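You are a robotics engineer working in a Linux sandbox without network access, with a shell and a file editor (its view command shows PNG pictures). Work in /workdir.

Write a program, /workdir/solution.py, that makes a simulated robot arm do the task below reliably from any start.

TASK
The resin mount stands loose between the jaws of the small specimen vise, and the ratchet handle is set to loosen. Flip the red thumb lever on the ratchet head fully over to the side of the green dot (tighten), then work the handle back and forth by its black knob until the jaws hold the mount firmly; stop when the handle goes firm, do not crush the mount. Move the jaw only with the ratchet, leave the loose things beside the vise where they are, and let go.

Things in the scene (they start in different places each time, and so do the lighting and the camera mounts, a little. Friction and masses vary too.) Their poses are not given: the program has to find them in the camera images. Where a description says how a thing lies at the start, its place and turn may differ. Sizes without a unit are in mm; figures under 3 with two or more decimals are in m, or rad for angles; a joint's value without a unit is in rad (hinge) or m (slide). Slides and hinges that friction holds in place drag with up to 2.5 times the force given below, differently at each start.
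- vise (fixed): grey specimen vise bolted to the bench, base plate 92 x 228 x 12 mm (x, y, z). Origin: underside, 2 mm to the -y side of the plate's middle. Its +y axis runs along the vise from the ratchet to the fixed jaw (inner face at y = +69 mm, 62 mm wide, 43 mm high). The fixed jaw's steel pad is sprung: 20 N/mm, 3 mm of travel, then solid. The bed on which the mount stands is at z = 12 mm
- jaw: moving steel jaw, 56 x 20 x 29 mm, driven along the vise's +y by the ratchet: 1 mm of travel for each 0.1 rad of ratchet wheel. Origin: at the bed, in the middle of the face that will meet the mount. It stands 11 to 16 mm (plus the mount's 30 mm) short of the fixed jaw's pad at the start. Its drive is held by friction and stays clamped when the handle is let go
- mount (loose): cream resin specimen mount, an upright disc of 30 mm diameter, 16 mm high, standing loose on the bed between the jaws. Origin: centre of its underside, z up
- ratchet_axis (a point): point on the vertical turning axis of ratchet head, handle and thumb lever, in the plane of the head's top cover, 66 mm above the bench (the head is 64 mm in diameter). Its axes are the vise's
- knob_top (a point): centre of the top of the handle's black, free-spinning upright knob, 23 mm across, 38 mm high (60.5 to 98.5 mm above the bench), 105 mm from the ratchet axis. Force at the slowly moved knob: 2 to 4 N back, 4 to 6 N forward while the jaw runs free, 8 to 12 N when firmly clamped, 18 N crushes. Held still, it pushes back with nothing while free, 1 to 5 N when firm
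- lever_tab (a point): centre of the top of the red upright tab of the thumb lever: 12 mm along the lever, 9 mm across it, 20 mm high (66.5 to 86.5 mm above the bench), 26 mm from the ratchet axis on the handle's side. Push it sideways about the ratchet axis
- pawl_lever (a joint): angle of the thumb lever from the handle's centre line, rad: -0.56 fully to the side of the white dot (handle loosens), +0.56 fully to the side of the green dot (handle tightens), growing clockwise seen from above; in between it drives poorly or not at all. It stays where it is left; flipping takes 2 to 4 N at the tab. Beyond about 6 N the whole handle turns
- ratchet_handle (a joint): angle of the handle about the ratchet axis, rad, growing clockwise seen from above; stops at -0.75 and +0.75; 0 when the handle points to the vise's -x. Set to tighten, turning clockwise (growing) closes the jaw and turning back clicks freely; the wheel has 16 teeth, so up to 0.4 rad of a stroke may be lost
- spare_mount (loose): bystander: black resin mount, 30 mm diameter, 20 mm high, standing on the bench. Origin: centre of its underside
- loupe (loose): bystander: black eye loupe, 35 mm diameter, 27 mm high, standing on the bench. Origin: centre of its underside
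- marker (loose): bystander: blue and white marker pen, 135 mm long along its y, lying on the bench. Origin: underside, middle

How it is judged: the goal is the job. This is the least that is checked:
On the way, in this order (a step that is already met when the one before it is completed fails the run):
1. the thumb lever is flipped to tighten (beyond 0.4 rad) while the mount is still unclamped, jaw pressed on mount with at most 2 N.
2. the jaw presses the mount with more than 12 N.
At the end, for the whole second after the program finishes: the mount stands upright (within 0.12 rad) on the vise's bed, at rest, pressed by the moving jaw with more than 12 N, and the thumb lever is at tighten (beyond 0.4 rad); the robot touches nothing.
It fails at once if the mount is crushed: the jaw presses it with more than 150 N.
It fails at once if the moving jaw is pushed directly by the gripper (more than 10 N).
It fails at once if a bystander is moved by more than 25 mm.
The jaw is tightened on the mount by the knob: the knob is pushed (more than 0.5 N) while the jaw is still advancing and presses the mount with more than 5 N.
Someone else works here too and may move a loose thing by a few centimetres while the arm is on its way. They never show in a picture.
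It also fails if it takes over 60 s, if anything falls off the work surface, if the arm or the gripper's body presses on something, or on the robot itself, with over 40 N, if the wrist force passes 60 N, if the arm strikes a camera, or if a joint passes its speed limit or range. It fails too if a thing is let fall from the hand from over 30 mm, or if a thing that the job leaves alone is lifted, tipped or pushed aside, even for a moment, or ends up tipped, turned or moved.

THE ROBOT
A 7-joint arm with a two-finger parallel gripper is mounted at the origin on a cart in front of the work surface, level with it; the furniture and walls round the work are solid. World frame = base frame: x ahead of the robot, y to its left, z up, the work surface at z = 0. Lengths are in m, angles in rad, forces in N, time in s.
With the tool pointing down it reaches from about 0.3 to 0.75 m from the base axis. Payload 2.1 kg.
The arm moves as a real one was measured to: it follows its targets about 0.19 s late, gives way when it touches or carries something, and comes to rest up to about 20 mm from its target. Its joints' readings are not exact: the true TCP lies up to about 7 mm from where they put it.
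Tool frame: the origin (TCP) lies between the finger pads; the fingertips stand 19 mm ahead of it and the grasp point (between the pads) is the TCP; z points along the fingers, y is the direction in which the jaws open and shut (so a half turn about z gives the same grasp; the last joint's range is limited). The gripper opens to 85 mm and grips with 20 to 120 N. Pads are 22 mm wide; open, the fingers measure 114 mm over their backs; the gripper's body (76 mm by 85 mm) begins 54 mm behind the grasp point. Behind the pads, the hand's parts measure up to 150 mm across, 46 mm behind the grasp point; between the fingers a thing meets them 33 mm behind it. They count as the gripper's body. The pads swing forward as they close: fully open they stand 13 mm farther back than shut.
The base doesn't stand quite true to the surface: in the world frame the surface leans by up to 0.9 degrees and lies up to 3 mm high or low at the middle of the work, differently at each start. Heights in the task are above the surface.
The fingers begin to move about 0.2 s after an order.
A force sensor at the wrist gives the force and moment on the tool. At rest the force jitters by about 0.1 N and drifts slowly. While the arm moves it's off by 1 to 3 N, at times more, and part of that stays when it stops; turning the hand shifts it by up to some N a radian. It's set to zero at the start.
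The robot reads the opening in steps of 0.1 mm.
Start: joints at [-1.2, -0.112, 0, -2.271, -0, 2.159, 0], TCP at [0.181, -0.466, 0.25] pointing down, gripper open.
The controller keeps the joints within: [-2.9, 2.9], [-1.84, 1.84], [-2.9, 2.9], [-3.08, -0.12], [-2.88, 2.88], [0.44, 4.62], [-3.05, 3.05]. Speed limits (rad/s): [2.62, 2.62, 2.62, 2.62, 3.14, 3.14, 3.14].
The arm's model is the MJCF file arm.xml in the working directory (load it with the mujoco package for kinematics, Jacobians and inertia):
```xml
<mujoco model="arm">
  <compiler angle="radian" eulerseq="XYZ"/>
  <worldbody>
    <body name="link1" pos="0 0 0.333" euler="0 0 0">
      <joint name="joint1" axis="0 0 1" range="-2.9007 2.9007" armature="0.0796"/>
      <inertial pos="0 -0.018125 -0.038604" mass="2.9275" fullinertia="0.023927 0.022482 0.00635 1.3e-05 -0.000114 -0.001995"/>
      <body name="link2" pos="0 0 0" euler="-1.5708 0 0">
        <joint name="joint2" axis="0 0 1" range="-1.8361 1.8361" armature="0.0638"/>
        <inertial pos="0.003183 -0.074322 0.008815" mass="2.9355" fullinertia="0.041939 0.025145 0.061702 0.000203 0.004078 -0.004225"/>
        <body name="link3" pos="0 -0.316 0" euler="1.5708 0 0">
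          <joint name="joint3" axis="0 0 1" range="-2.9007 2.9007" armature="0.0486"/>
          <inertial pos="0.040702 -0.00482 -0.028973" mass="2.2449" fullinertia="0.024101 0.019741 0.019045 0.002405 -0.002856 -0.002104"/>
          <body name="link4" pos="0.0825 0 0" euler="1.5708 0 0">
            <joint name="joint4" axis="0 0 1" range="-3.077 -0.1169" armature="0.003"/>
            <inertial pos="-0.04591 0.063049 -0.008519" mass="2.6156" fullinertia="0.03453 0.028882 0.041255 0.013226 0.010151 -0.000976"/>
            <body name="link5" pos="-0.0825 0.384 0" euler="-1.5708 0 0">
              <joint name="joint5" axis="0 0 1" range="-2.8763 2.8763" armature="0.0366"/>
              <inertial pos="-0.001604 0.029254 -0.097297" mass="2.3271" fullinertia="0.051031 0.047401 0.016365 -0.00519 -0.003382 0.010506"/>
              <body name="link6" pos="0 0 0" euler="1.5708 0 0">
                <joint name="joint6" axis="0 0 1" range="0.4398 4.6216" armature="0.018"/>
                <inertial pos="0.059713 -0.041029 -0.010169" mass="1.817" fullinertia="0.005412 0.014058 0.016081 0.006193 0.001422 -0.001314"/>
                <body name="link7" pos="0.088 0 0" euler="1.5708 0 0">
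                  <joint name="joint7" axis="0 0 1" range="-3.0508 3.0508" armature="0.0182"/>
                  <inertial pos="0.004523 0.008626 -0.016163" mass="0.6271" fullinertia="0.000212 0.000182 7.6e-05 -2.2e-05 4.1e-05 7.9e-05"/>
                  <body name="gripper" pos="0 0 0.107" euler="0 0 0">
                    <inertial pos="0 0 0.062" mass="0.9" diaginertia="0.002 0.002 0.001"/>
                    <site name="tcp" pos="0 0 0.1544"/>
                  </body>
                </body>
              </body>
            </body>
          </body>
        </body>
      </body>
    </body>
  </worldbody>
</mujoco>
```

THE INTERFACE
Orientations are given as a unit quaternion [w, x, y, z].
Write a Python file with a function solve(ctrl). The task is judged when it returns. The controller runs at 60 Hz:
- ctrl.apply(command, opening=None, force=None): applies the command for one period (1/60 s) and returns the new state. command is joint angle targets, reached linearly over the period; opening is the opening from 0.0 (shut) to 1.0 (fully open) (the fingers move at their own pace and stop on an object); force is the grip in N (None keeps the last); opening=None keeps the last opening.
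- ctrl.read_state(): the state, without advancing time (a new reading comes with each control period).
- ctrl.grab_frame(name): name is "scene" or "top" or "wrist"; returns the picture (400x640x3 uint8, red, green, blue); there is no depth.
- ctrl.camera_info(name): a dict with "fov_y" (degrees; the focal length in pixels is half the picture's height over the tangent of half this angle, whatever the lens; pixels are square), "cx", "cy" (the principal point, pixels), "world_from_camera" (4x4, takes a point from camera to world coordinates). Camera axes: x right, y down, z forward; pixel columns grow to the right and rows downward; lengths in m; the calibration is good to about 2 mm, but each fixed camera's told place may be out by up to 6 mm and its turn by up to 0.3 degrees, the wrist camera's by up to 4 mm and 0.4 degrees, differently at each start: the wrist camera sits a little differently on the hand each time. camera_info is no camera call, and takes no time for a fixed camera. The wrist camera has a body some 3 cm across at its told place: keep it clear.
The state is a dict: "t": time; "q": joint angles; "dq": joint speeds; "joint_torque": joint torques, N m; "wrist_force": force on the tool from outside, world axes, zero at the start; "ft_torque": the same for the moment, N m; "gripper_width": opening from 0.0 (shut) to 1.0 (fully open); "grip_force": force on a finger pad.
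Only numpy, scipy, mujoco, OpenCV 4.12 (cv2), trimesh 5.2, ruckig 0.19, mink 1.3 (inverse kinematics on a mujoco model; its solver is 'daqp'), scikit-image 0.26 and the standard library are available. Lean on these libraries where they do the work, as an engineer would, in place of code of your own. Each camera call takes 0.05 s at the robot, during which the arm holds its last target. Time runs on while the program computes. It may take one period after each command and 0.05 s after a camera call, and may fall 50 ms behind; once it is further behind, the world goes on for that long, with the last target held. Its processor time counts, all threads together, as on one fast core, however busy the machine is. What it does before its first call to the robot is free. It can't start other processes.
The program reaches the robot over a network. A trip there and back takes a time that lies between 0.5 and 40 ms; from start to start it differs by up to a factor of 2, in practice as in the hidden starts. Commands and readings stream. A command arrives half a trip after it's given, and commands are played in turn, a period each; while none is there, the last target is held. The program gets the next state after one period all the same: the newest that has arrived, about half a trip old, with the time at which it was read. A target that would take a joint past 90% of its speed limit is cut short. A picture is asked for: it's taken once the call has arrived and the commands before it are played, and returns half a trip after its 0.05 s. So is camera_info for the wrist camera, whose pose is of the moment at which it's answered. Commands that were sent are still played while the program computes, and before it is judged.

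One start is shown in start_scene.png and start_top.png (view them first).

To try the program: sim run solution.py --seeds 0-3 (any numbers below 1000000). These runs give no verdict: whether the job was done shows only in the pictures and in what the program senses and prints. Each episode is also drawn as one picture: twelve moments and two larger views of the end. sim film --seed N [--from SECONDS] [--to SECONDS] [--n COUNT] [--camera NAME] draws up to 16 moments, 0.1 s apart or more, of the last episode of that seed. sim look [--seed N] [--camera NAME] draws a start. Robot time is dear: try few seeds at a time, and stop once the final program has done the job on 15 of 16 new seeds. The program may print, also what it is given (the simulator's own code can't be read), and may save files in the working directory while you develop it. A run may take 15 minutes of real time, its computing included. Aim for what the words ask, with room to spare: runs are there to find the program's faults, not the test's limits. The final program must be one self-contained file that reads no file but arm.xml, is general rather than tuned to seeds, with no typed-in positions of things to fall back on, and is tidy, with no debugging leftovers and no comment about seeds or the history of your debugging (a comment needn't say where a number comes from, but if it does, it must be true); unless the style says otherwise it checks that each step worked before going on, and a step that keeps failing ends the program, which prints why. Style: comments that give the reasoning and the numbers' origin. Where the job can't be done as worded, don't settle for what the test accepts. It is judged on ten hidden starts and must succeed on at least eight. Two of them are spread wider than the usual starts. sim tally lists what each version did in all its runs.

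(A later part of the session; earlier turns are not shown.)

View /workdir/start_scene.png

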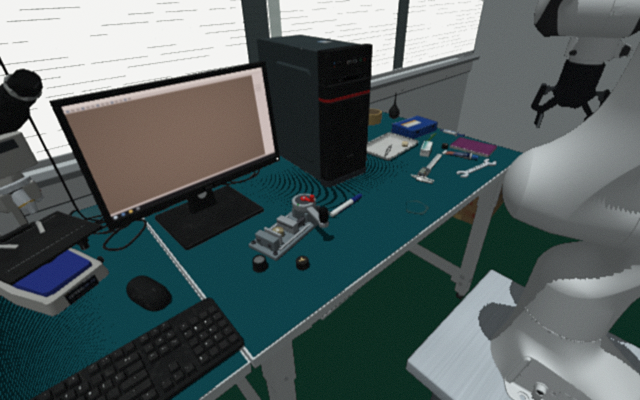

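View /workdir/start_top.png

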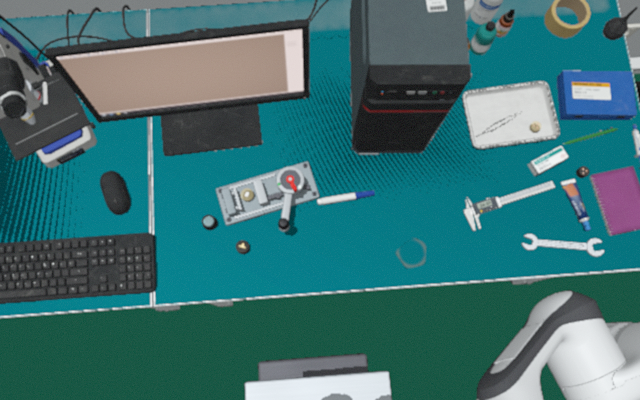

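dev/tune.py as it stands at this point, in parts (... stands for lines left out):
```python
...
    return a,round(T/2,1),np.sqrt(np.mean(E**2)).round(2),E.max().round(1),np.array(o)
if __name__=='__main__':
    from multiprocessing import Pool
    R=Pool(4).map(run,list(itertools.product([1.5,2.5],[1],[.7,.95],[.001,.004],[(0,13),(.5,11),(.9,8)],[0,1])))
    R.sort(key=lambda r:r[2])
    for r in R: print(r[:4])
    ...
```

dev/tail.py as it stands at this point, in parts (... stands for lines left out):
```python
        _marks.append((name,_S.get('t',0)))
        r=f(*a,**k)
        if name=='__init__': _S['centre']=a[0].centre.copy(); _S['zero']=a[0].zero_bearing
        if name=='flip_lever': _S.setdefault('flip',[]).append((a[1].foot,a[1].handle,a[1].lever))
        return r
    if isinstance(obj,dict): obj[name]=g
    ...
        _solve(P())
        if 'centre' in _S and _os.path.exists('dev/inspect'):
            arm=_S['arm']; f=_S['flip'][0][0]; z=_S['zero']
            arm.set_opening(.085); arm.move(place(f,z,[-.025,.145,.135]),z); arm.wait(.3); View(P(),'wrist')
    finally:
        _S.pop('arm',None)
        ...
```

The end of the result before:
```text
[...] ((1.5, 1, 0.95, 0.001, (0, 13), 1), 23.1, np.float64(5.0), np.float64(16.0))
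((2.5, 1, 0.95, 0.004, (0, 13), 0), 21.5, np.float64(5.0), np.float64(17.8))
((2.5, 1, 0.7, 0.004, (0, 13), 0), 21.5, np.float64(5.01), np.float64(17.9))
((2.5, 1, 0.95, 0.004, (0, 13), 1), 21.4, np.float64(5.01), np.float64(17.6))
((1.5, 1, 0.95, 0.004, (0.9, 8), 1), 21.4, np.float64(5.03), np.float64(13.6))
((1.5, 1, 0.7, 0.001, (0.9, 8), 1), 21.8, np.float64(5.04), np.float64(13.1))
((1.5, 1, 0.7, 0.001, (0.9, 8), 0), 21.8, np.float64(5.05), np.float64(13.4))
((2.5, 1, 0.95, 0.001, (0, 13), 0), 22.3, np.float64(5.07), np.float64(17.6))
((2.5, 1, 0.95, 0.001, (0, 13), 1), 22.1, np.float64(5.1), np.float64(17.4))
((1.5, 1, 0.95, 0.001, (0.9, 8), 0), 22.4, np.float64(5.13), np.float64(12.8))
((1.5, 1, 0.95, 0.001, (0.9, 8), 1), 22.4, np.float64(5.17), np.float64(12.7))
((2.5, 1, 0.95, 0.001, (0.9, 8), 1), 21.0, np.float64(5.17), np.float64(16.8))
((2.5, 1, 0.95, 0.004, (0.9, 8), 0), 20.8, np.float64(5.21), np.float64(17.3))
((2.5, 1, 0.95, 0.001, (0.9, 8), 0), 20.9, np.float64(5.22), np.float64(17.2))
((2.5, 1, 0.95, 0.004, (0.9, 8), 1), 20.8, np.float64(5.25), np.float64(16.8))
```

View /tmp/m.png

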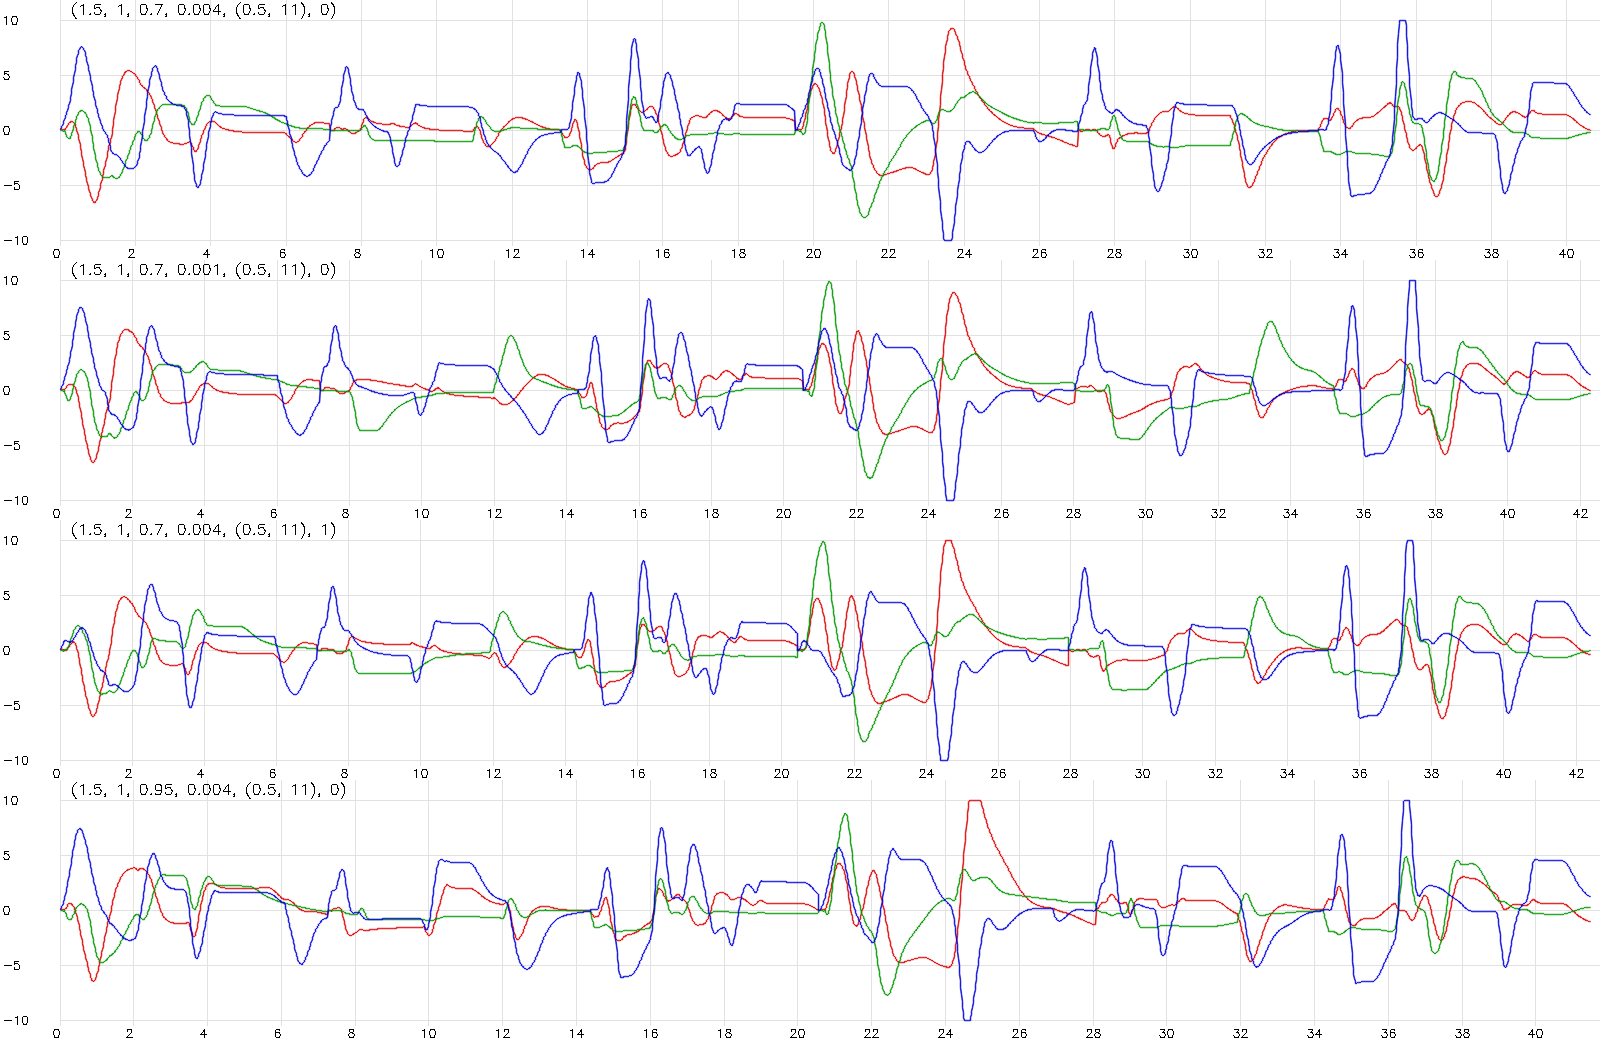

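```bash
cd /workdir; python - <<'E'
s=open('solution.py').read()
a=s.index("        turn = self._hand_turn(self.bearing)\n        travel"); b=s.index("        self._read(self.ctrl.apply(")
s=s[:a]+'''        turn = Rotation.from_rotvec(self.turn_trim) * self._hand_turn(self.bearing)
        self.hand_task.set_target(mink.SE3.from_rotation_and_translation(
            mink.SO3.from_matrix(turn.as_matrix()), self.goal + self.trim))
        self.wanted.integrate_inplace(mink.solve_ik(
            self.wanted, [self.hand_task, self.elbow_task], DT, "daqp", damping=1e-6, limits=self.limits), DT)
        command = self.wanted.q + self._lead(np.append(self.goal - last, (last_bearing - self.bearing) * UP) / DT)
'''+s[b:]
s=s.replace("        due, due_bearing = self.history[0]\n","        (due, due_bearing), (last, last_bearing) = self.history[0], self.history[-1]\n")
a=s.index("    def _follow("); b=s.index("    def _read(")
s=s[:a]+'''    def _lead(self, twist):
        """How far the joint targets must lead for the arm's springs to drive it at this twist."""
        jacobian, mass = np.zeros((6, 7)), self.wanted.get_inertia_matrix()
        mujoco.mj_jacSite(self.model, self.wanted.data, jacobian[:3], jacobian[3:], 0)
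        speed = np.insert(np.linalg.solve(np.delete(jacobian, 2, axis=1), twist), 2, 0.0)
        acceleration = (speed - self.speed) / self.TAU
        self.speed += acceleration * DT
        self.slip = np.clip(self.slip + speed * DT / self.REV, -1, 1)
        stiffness = np.diag(self.JOINT_STIFFNESS) + jacobian.T * self.HAND_STIFFNESS @ jacobian
        damping = np.diag(self.JOINT_DAMPING) + jacobian.T * self.HAND_DAMPING @ jacobian
        torque = self.MF * mass @ acceleration + self.DF * damping @ self.speed + self.FF * self.JOINT_FRICTION * self.slip
        return np.linalg.solve(stiffness, torque)

'''+s[b:]
s=s.replace("        self.planned = mink.Configuration(self.model)\n","").replace("        self.planned.update(self.measured.q)\n","")
s=s.replace("self.slip = np.zeros(7)","self.speed, self.slip = np.zeros(7), np.zeros(7)").replace("FF=DF=BF=1","FF=DF=MF=1;TAU=.04")
open('solution.py','w').write(s)
s=open('dev/tune.py').read()
s=s.replace("Arm.BF=a","Arm.MF=a")
s=s.replace("[1.5,2.5],[1],[.7,.95],[.001,.004],[(0,13),(.5,11),(.9,8)],[0,1]","[1.5,2.5],[1],[.75,.95],[.002],[(.5,11),(.75,9),(1,8),(1,7)],[.7,1]")
open('dev/tune.py','w').write(s)
E
OMP_NUM_THREADS=1 python dev/tune.py
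```

View /tmp/m.png

```text
((1.5, 1, 0.95, 0.002, (0.5, 11), 1), 17.1, np.float64(2.37), np.float64(8.5))
((1.5, 1, 0.95, 0.002, (0.75, 9), 1), 19.1, np.float64(2.43), np.float64(8.5))
((1.5, 1, 0.75, 0.002, (0.5, 11), 1), 18.0, np.float64(2.45), np.float64(7.5))
((1.5, 1, 0.75, 0.002, (0.75, 9), 1), 17.8, np.float64(2.6), np.float64(7.4))
((1.5, 1, 0.75, 0.002, (0.5, 11), 0.7), 18.0, np.float64(2.64), np.float64(8.0))
((1.5, 1, 0.95, 0.002, (0.5, 11), 0.7), 18.5, np.float64(2.66), np.float64(8.8))
((1.5, 1, 0.75, 0.002, (1, 8), 1), 17.4, np.float64(2.81), np.float64(8.8))
((2.5, 1, 0.75, 0.002, (0.75, 9), 1), 17.8, np.float64(2.87), np.float64(12.3))
((2.5, 1, 0.95, 0.002, (0.75, 9), 1), 18.5, np.float64(3.06), np.float64(11.7))
((1.5, 1, 0.75, 0.002, (0.75, 9), 0.7), 18.4, np.float64(3.13), np.float64(11.6))
((2.5, 1, 0.75, 0.002, (1, 8), 1), 18.7, np.float64(3.15), np.float64(12.0))
((1.5, 1, 0.95, 0.002, (0.75, 9), 0.7), 19.6, np.float64(3.22), np.float64(12.6))
((2.5, 1, 0.75, 0.002, (0.5, 11), 0.7), 18.7, np.float64(3.22), np.float64(15.4))
((1.5, 1, 0.95, 0.002, (1, 8), 1), 19.8, np.float64(3.32), np.float64(11.4))
((1.5, 1, 0.75, 0.002, (1, 7), 1), 19.2, np.float64(3.42), np.float64(11.7))
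((2.5, 1, 0.75, 0.002, (0.5, 11), 1), 19.6, np.float64(3.44), np.float64(15.1))
((2.5, 1, 0.95, 0.002, (0.5, 11), 0.7), 19.6, np.float64(3.57), np.float64(15.7))
((2.5, 1, 0.95, 0.002, (0.5, 11), 1), 19.4, np.float64(3.68), np.float64(15.3))
((1.5, 1, 0.75, 0.002, (1, 8), 0.7), 19.8, np.float64(3.76), np.float64(12.6))
((2.5, 1, 0.75, 0.002, (0.75, 9), 0.7), 19.4, np.float64(3.84), np.float64(16.0))
((2.5, 1, 0.95, 0.002, (1, 8), 1), 19.2, np.float64(3.9), np.float64(14.6))
((2.5, 1, 0.75, 0.002, (1, 8), 0.7), 19.8, np.float64(4.02), np.float64(15.3))
((2.5, 1, 0.95, 0.002, (0.75, 9), 0.7), 19.5, np.float64(4.06), np.float64(16.7))
((1.5, 1, 0.95, 0.002, (1, 7), 1), 21.4, np.float64(4.11), np.float64(11.7))
((2.5, 1, 0.75, 0.002, (1, 7), 1), 20.4, np.float64(4.23), np.float64(15.8))
((1.5, 1, 0.95, 0.002, (1, 8), 0.7), 21.5, np.float64(4.37), np.float64(13.1))
((1.5, 1, 0.75, 0.002, (1, 7), 0.7), 21.2, np.float64(4.43), np.float64(12.8))
((2.5, 1, 0.95, 0.002, (1, 8), 0.7), 20.0, np.float64(4.43), np.float64(15.3))
((2.5, 1, 0.95, 0.002, (1, 7), 1), 20.6, np.float64(4.5), np.float64(15.8))
((1.5, 1, 0.95, 0.002, (1, 7), 0.7), 21.6, np.float64(4.57), np.float64(13.5))
((2.5, 1, 0.75, 0.002, (1, 7), 0.7), 20.7, np.float64(4.71), np.float64(16.7))
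((2.5, 1, 0.95, 0.002, (1, 7), 0.7), 20.8, np.float64(5.03), np.float64(16.7))
```

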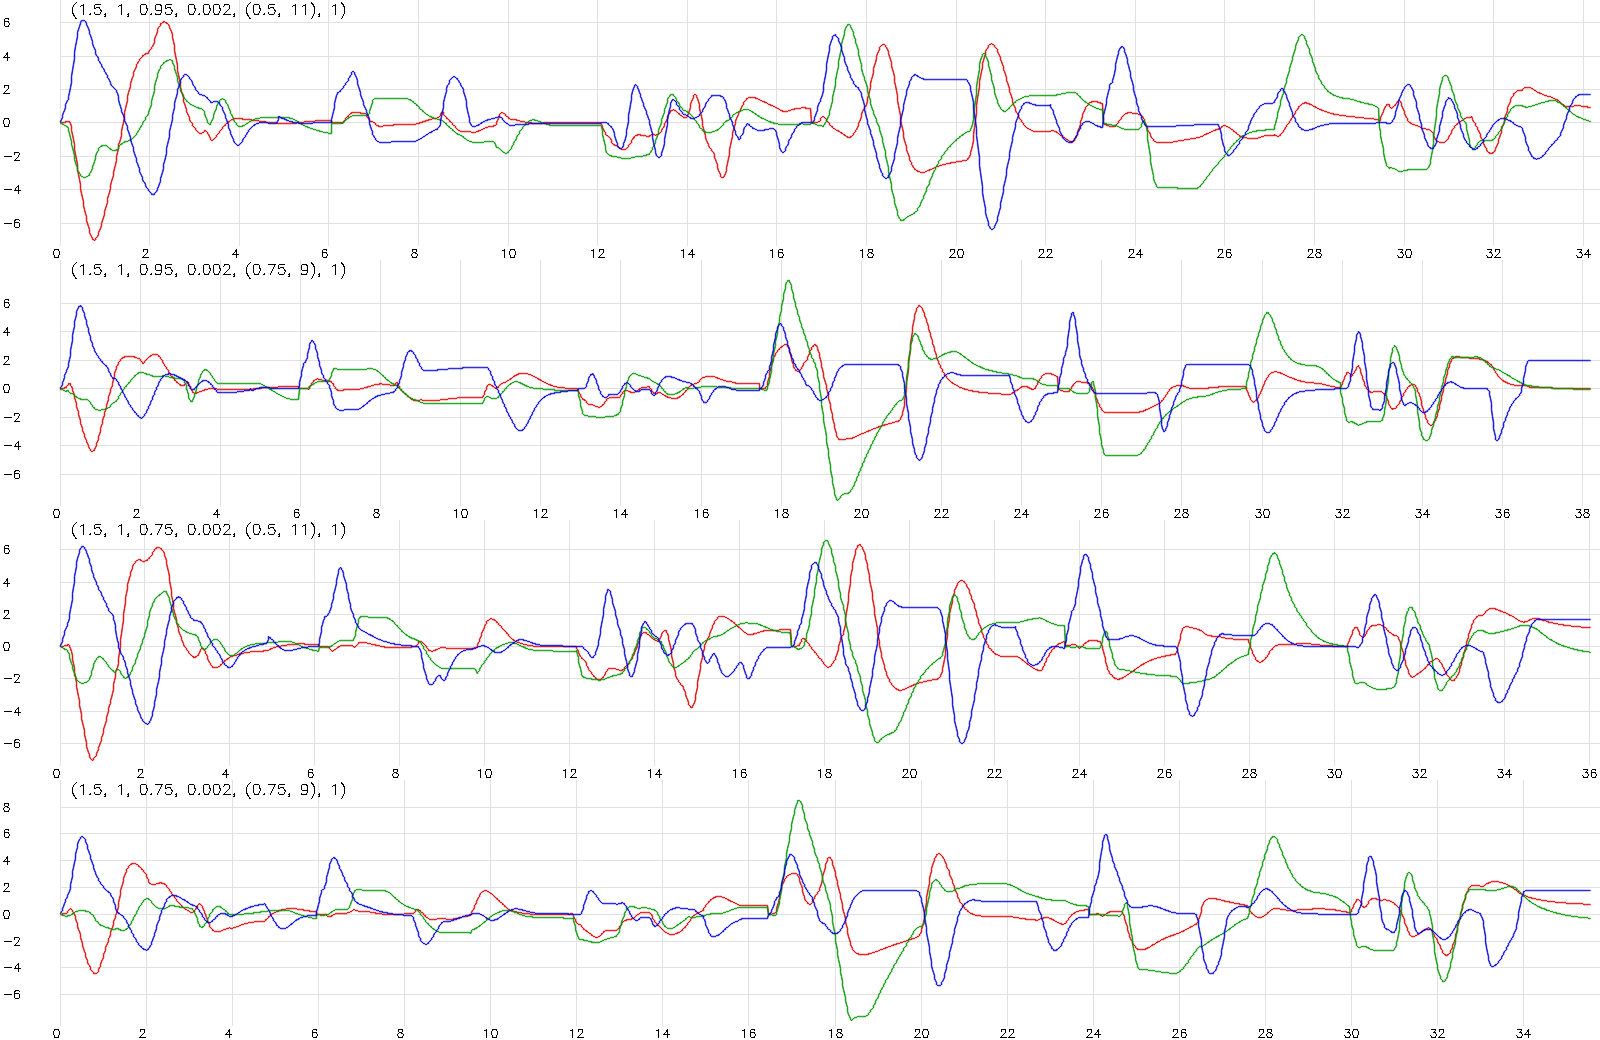

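```bash
cd /workdir; python - <<'E'
s=open('solution.py').read()
a=s.index("# ------------------------------------------------------------------------------- arm")
head=s[:a]
x=head.index("# The jaw moves 10 mm/rad"); y=head.index("class Failure")
head=head[:x]+'''# The jaw moves 10 mm/rad and the knob 105 mm/rad, so the mount gets 10.5 times the
# knob force in excess of friction. A rise of 4 N is 42 N on the mount: far from both
# the 12 N needed and the 150 N that crush, and short of where the pad goes solid (60 N).
FIRM_RISE = 4.0


'''+head[y:]
body='''# ------------------------------------------------------------------------------- arm

class Arm:
    """Servo for the downward-pointing hand, with optional force-led directions.

    The arm is a soft spring toward its targets, and joint friction leaves it millimetres
    short. The targets therefore lead the path by what a model says the motion takes,
    and a slow trim integrates away the rest.
    """

    # Fitted to a log of free moves (SI units). The arm acts as springs and dampers at
    # the joints plus one at the hand (three shifts, three turns).
    JOINT_STIFFNESS = np.array([60, 38, 37, 36, 35, 66, 12])
    JOINT_DAMPING = np.array([6.9, 7.5, 5.9, 7.3, 3.0, 6.6, 1.1])
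    JOINT_FRICTION = np.array([1.04, 1.09, 0.83, 1.37, 0.87, 1.15, 0.67])
    HAND_STIFFNESS = np.repeat([386, 20], 3)
    HAND_DAMPING = np.repeat([28, 2.3], 3)

    # Tuned on that fitted model; higher gains make the arm hunt about its goal.
    LAG = 11                # periods by which the hand follows the path
    SHIFT_GAIN = 1.5        # 1/s
    TURN_GAIN = 1.0         # 1/s
    # On a spring of about 1 N/mm, this removes a force in about 0.4 s: twice the arm's lag.
    YIELD_GAIN = 0.0025     # m/s per N
    MAX_FORCE = 28.0        # more than any step needs, well under the 40 and 60 N limits

    def __init__(self, ctrl):
        self.ctrl = ctrl
        self.model = mujoco.MjModel.from_xml_path("arm.xml")
        self.measured = mink.Configuration(self.model)
        self.wanted = mink.Configuration(self.model)
        self.hand_task = mink.FrameTask("tcp", "site", position_cost=1.0, orientation_cost=0.5)
        # The spare degree of freedom keeps the elbow upright (joint 3 at zero).
        self.elbow_task = mink.PostureTask(self.model, cost=[0, 0, 0.05, 0, 0, 0, 0])
        self.elbow_task.set_target(np.zeros(7))
        self.limits = [mink.ConfigurationLimit(self.model)]

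        self.forces = deque(maxlen=30)
        self.force_zero = np.zeros(3)
        self._read(ctrl.read_state())
        self.wanted.update(self.measured.q)
        self.goal = self.position.copy()
        self.bearing = bearing_of(-self.turn.as_matrix()[:, 0])
        self.history = deque([(self.goal, self.bearing)], maxlen=self.LAG)
        self.trim, self.turn_trim = np.zeros(3), np.zeros(3)
        self.speed, self.slip = np.zeros(7), np.zeros(7)
        self.opening = FULL_OPENING

    @staticmethod
    def _hand_turn(bearing):
        """Fingers down, opening along clockwise(bearing), camera toward outward(bearing)."""
        return Rotation.from_euler("xz", [np.pi, -bearing])

    def _read(self, state):
        self.state = state
        self.measured.update(np.asarray(state["q"]))
        pose = self.measured.get_transform_frame_to_world("tcp", "site")
        self.position = pose.translation()
        self.turn = Rotation.from_matrix(pose.rotation().as_matrix())
        self.forces.append(np.asarray(state["wrist_force"]))

    def _lead(self, twist):
        """How far the joint targets must lead for the springs to drive the hand at twist."""
        jacobian = np.zeros((6, 7))
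        mujoco.mj_jacSite(self.model, self.wanted.data, jacobian[:3], jacobian[3:],
                          self.model.site("tcp").id)
        speed = np.insert(np.linalg.solve(np.delete(jacobian, 2, axis=1), twist), 2, 0.0)
        acceleration = (speed - self.speed) / 0.04      # smoothed over 0.04 s
        self.speed += acceleration * DT
        # Friction changes sides over the first few mrad after a joint reverses.
        self.slip = np.clip(self.slip + speed * DT / 0.002, -1, 1)
        stiffness = np.diag(self.JOINT_STIFFNESS) + jacobian.T * self.HAND_STIFFNESS @ jacobian
        damping = np.diag(self.JOINT_DAMPING) + jacobian.T * self.HAND_DAMPING @ jacobian
        # Drag is only partly made up for: falling short is gentler than overshooting.
        torque = (self.wanted.get_inertia_matrix() @ acceleration
                  + 0.6 * damping @ self.speed + 0.85 * self.JOINT_FRICTION * self.slip)
        return np.linalg.solve(stiffness, torque)

    @property
    def width(self):
        return self.state["gripper_width"] * FULL_OPENING

    def push(self, periods=6):
        """Force of the hand on the world, averaged over the last periods."""
        return self.force_zero - np.mean(list(self.forces)[-periods:], axis=0)

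    def tare(self):
        """Zero the force with the hand still and free: every turn of the hand shifts it."""
        self.wait(0.3)
        self.force_zero = np.mean(list(self.forces)[-15:], axis=0)

    def step(self, goal=None, bearing=None, soft=()):
        """One period. Along the unit vectors in soft the hand seeks zero force."""
        self.goal = self.goal if goal is None else goal
        self.bearing = self.bearing if bearing is None else bearing
        (due, due_bearing), (last, last_bearing) = self.history[0], self.history[-1]
        self.history.append((self.goal, self.bearing))

        # The errors are clipped so that a blocked hand builds up its force slowly.
        rate = self.SHIFT_GAIN * np.clip(due - self.position, -0.008, 0.008)
        for direction in soft:
            rate += direction * ((-self.YIELD_GAIN * self.push(3) - rate) @ direction)
        self.trim += rate * DT
        turn_error = (self._hand_turn(due_bearing) * self.turn.inv()).as_rotvec()
        self.turn_trim += self.TURN_GAIN * np.clip(turn_error, -0.015, 0.015) * DT
        if np.linalg.norm(self.trim) > 0.06:
            raise Failure("the arm does not follow its path")

        turn = Rotation.from_rotvec(self.turn_trim) * self._hand_turn(self.bearing)
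        self.hand_task.set_target(mink.SE3.from_rotation_and_translation(
            mink.SO3.from_matrix(turn.as_matrix()), self.goal + self.trim))
        self.wanted.integrate_inplace(
            mink.solve_ik(self.wanted, [self.hand_task, self.elbow_task], DT, "daqp",
                          damping=1e-6, limits=self.limits), DT)
        twist = np.append(self.goal - last, (last_bearing - self.bearing) * UP) / DT
        # A 40 N grip holds the knob's 12 N by friction alone.
        self._read(self.ctrl.apply(self.wanted.q + self._lead(twist),
                                   opening=self.opening / FULL_OPENING, force=40.0))
        if np.linalg.norm(self.push(3)) > self.MAX_FORCE:
            raise Failure("the hand met an unexpected force")

    def wait(self, seconds, soft=()):
        for _ in range(round(seconds / DT)):
            self.step(soft=soft)

    def halt(self):
        """Make the place the hand has reached its goal, without a jump in the command."""
        self.trim += self.goal - self.position
        self.goal = self.position.copy()
        self.history = deque([(self.goal, self.bearing)], maxlen=self.LAG)

    def unload(self, direction, soft=()):
        """Stop pushing along direction; the arm would otherwise spring forward once free."""
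        self.halt()
        for _ in range(round(2.5 / DT)):
            self.step(soft=[direction, *soft])
            if self.push(4) @ direction < 2.0:
                break
        self.halt()

    def move(self, goal, bearing=None, speed=0.15, settle=0.003):
        """Straight move; then wait, for up to a second, to be within settle of the goal."""
        plan = InputParameter(4)
        plan.current_position = [*self.goal, self.bearing]
        plan.target_position = [*goal, self.bearing if bearing is None else bearing]
        plan.max_velocity = [speed] * 3 + [1.0]
        plan.max_acceleration = [0.6] * 3 + [2.5]
        plan.max_jerk = [4.0] * 3 + [15.0]
        plan.synchronization = Synchronization.Phase
        path = Trajectory(4)
        Ruckig(4).calculate(plan, path)
        for t in np.arange(DT, path.duration + DT, DT):
            pose = path.at_time(min(t, path.duration))[0]
            self.step(np.array(pose[:3]), pose[3])
        self.wait(self.LAG * DT)
        for _ in range(round(1.0 / DT)):
            if np.linalg.norm(self.position - self.goal) < settle:
                break
            self.step()

    def rise(self, height):
        self.move(np.append(self.goal[:2], max(height, self.goal[2])), settle=0.006)

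    def await_fingers(self, soft=()):
        """Wait until the fingers have started (0.2 s after an order) and stopped again."""
        self.wait(0.25, soft)
        for _ in range(15):
            before = self.width
            self.wait(0.1, soft)
            if abs(self.width - before) < 0.0003:
                return


# ------------------------------------------------------------------------------ steps

CLEAR_Z = 0.14      # TCP height at which the fingertips pass 22 mm over the knob


def look(arm, foot, bearing):
    """Photograph the ratchet past the open fingers; returns the view and its reading.

    The camera sits 83 mm behind the TCP, so it looks down from about over the knob.
    The shift to the green side keeps the flipped tab from hiding the dot. If a part
    is not seen, two other viewpoints are tried.
    """
    arm.opening = FULL_OPENING
    for viewpoint in ([0.015, 0.04, 0.16], [0.01, 0.06, 0.19], [0.03, 0.02, 0.19]):
        arm.move(place(foot, bearing, viewpoint), bearing, speed=0.3, settle=0.008)
        arm.wait(0.25)
        view = View(arm.ctrl, "wrist")
        try:
            return view, Ratchet(view, foot)
        except Failure as failure:
            reason = failure
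    raise reason


def touch_bench_height(arm, ratchet):
    """Bench height in the arm's readings, from touching the tab's top with shut fingers.

    Arm and bench together may be 10 mm out, too much for a tab 20 mm high.
    """
    touch = place(ratchet.foot, ratchet.handle + ratchet.lever,
                  [TAB_RADIUS, 0, TAB_TOP + FINGERTIP])
    arm.opening = 0.0
    arm.move(touch + 0.018 * UP, ratchet.handle)
    arm.await_fingers()
    arm.tare()
    while arm.push(3)[2] > -3.0:
        if arm.position[2] < touch[2] - 0.014:
            raise Failure("the fingertips did not find the lever's tab")
        arm.step(arm.goal - 0.011 * DT * UP)
    height = arm.position[2] - TAB_TOP - FINGERTIP
    arm.halt()
    arm.rise(arm.position[2] + 0.014)
    return height


def flip_lever(arm, ratchet):
    """Push the tab over with the flat inner face of one pad; the other pad runs clear."""
    opening = 0.040
    foot, handle = ratchet.foot, ratchet.handle
    across, along = clockwise(handle), outward(handle)
    outer, inner = TAB_RADIUS + TAB_LENGTH / 2, TAB_RADIUS - TAB_LENGTH / 2

    def meets(angle):
        """Sideways place at which the pad's face touches the tab at this lever angle."""
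        return min(inner * np.sin(angle), outer * np.sin(angle)) - TAB_WIDTH / 2 * np.cos(angle)

    def tcp(face, height):
        # Up to the centre line the pad bears on the tab's outer corner. It follows that
        # corner's arc, because a pad that had to slide over the corner could jam it.
        corner = np.sqrt(outer ** 2 - np.clip(face, meets(-LEVER_STOP), 0) ** 2)
        return place(foot, handle, [corner - 0.003, face + opening / 2, height])

    # Tips 12 mm below the tab's top; at this opening they stand about 3 mm back.
    height = TAB_TOP - 0.012 + FINGERTIP - 0.003
    face = meets(ratchet.lever) - 0.012     # twice what the camera may be out
    arm.opening = opening
    arm.move(tcp(face, TAB_TOP + FINGERTIP + 0.014), handle)
    arm.await_fingers()
    arm.move(tcp(face, height), speed=0.05)
    arm.tare()

    # Past the centre line the pad bears on the inner corner, which takes about twice the
    # force. The lever is at its stop when the force rises clearly beyond that, or at the
    # latest when the pad is further on than the camera can be out.
    early, limit = [], 14.0
    for _ in range(round(6.0 / DT)):
        face += 0.015 * DT
        arm.step(tcp(face, height), soft=[along])
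        reached = (arm.position - foot) @ across - opening / 2
        force = arm.push() @ across
        if reached < meets(0) and force > 1.0:
            early.append(force)
        elif len(early) > 15:
            limit = min(2.2 * np.median(early) + 3.5, 20.0)
        if force > limit or reached > meets(LEVER_STOP) + 0.007:
            break
    arm.unload(across, soft=[along])
    arm.move(arm.goal - 0.008 * across, settle=0.005)
    arm.rise(foot[2] + CLEAR_Z)


class Handle:
    """The handle, held by its knob. The knob spins freely, so the hand need not turn
    and the force sensor keeps its zero."""

    OPENING = 0.055     # 16 mm of room on either side of the knob

    def __init__(self, arm, ratchet, zero_bearing):
        """Grip the knob, with the pads square to the middle of the stroke."""
        self.arm, self.zero_bearing = arm, zero_bearing
        # With the TCP 9 mm under the knob's top the tips stay 10 mm above its foot.
        grip = place(ratchet.foot, ratchet.handle, [KNOB_RADIUS, 0, KNOB_TOP - 0.009])
        arm.opening = self.OPENING
        arm.move(np.append(grip[:2], ratchet.foot[2] + CLEAR_Z), zero_bearing, settle=0.004)
        arm.move(grip, speed=0.07, settle=0.002)
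        arm.tare()
        # Yield while closing: the hand centres on the knob, and the pads swing down a little.
        arm.opening = 0.0
        arm.await_fingers(soft=[clockwise(zero_bearing), UP])
        arm.halt()
        self.check_grip()
        # Hanging the circle on the gripped knob cancels the camera's and the arm's offsets.
        self.centre = arm.position - KNOB_RADIUS * outward(ratchet.handle)

    def check_grip(self):
        if abs(self.arm.width - KNOB_WIDTH) > 0.005:
            raise Failure(f"the knob is not in the grip (opening {self.arm.width * 1e3:.1f} mm)")

    @property
    def bearing(self):
        return bearing_of(self.arm.position - self.centre)

    @property
    def angle(self):
        return wrap(self.bearing - self.zero_bearing)

    def force(self, periods=10):
        """Push on the knob in the tightening direction."""
        return self.arm.push(periods) @ clockwise(self.bearing)

    def stroke(self, end, top_speed):
        """Turn to the angle end at up to top_speed() at the knob; yields after each period.

        The hand gives way along the handle and upward, where the knob cannot move.
        """
        arm, acceleration = self.arm, 0.2

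        def advance(speed):
            swing = Rotation.from_rotvec(-UP * speed * DT / KNOB_RADIUS)
            arm.step(self.centre + swing.apply(arm.goal - self.centre),
                     soft=[outward(self.bearing), UP])
            self.check_grip()

        def way_left():
            planned = bearing_of(arm.goal - self.centre) - self.zero_bearing
            return sign * wrap(end - planned) * KNOB_RADIUS

        arm.halt()
        sign, speed = np.sign(end - self.angle), 0.0
        while way_left() > 0.0003:
            speed = min(speed + acceleration * DT, top_speed(),
                        np.sqrt(2 * acceleration * way_left()))
            advance(sign * speed)
            yield
        for _ in range(arm.LAG):
            advance(0.0)
            yield

    def back_stroke(self):
        for _ in self.stroke(-STROKE_END, lambda: 0.07):
            pass

    def release(self):
        self.arm.unload(clockwise(self.bearing), soft=[outward(self.bearing), UP])
        self.arm.opening = self.OPENING
        self.arm.await_fingers()


def tighten(handle, free):
    """Stroke until the handle goes firm; returns the free-running and the final force.

    Friction differs so much between vises that only the rise over the free-running
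    force tells how hard the mount is held. If free is None, the first stroke measures it.
    """
    def top_speed():
        # Slowing down as the pad's spring loads keeps the arm's lag from overshooting.
        rise = 0.0 if free is None else handle.force() - free
        return np.interp(rise, [1.0, 3.0], [0.035, 0.012])

    # At most 1.9 rad are needed and a stroke gives at least 0.8: three strokes, one spare.
    for _ in range(4):
        handle.back_stroke()
        start, samples = handle.angle, []
        for _ in handle.stroke(STROKE_END, top_speed):
            if free is not None:
                if handle.force() > free + FIRM_RISE:
                    return free, handle.force()
            # The pawl catches within 0.4 rad and the jaw needs 1.1 rad to clamp,
            # so in between the jaw is sure to be running free.
            elif handle.angle - start > 0.5:
                samples.append(handle.force(1))
                if handle.angle - start > 0.9:
                    free = np.median(samples)
        if free is None:
            raise Failure("the handle does not run through its stroke")
    raise Failure("the handle did not go firm in four strokes")


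def clamp_mount(arm):
    for _ in range(3):
        vise = find_vise(View(arm.ctrl, "top"))
        if vise is not None:
            break
    else:
        raise Failure("the top camera does not see the vise")
    foot, zero_bearing = vise

    view, ratchet = look(arm, foot, zero_bearing)
    # The picture is read again at the true bench height, which removes its parallax error.
    ratchet = Ratchet(view, np.append(ratchet.foot[:2], touch_bench_height(arm, ratchet)))

    for _ in range(3):
        flip_lever(arm, ratchet)
        _, ratchet = look(arm, ratchet.foot, ratchet.handle)
        if ratchet.lever > LEVER_FLIPPED:
            break
    else:
        raise Failure(f"the lever stays at {ratchet.lever:.2f} rad")

    free = None
    for _ in range(2):
        handle = Handle(arm, ratchet, zero_bearing)
        free, firm = tighten(handle, free)
        handle.release()
        # With the knob let go, any force still read is sensor drift and not clamping.
        rise = firm - handle.force() - free
        bearing = handle.bearing
        arm.rise(ratchet.foot[2] + CLEAR_Z)
        _, ratchet = look(arm, ratchet.foot, bearing)
        if ratchet.lever < LEVER_FLIPPED:
            raise Failure(f"the lever went back to {ratchet.lever:.2f} rad")
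        if rise > 0.7 * FIRM_RISE:
            print(f"Clamped: the knob took {rise:.1f} N more than the {free:.1f} N of the free "
                  f"jaw; the lever is at {ratchet.lever:.2f} rad.")
            return
    raise Failure("the force at the knob does not confirm that the mount is held")


def solve(ctrl):
    try:
        clamp_mount(Arm(ctrl))
    except Failure as failure:
        print(f"Stopped: {failure}.")
'''
head=head.replace("# Strokes end 0.15","# A lever that reads more than this is at its stop, to within what the picture can tell.\nLEVER_FLIPPED = LEVER_STOP - 0.09\n# Strokes end 0.15")
open('solution.py','w').write(head+body)
s=open('dev/tail.py').read()
s=s.replace("arm.set_opening(.085); arm.move(place(f,z,[-.025,.145,.135]),z); arm.wait(.3); View(P(),'wrist')","arm.move(place(f,z,[-.025,.145,.135]),z); arm.wait(.3); View(P(),'wrist'); arm.wait(5); View(P(),'wrist')")
s=s.replace("        if name=='flip_lever'","        if name=='look': print('  look t=%.1f'%_S['t'],r[1].foot,'handle %.3f lever %.3f'%(r[1].handle,r[1].lever))\n        if name=='touch_bench_height': print('  bench %.4f'%r)\n        if name=='flip_lever'")
open('dev/tail.py','w').write(s)
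E
bash dev/run.sh 1; python dev/show.py 1
```

View /tmp/m.png

View /tmp/m2.png

```text
seed 1: ran (46.56 s)
  peaks (forces smoothed over 0.04 s; joint_speed as a share of its limit): {'wrist_N': 11.64, 'joint_speed': 0.33}
  printed:
      look t=2.9 [0.6132 0.0259 0.    ] handle -0.554 lever -0.510
      bench 0.0022
      look t=18.9 [0.6115 0.0264 0.0022] handle -0.555 lever 0.555
      look t=38.3 [0.6108 0.0239 0.0022] handle 0.064 lever 0.565
    Clamped: the knob took 4.0 N more than the 6.4 N of the free jaw; the lever is at 0.57 rad.
seed 1 drawn, picture: /workdir/pics/film_5_1.png
1 run
[('look', 0), ('touch_bench_height', 2.9), ('flip_lever', 7.4), ('look', 17.9), ('__init__', 18.9), ('tighten', 22.3), ('release', 33.2), ('look', 36.9)]
```

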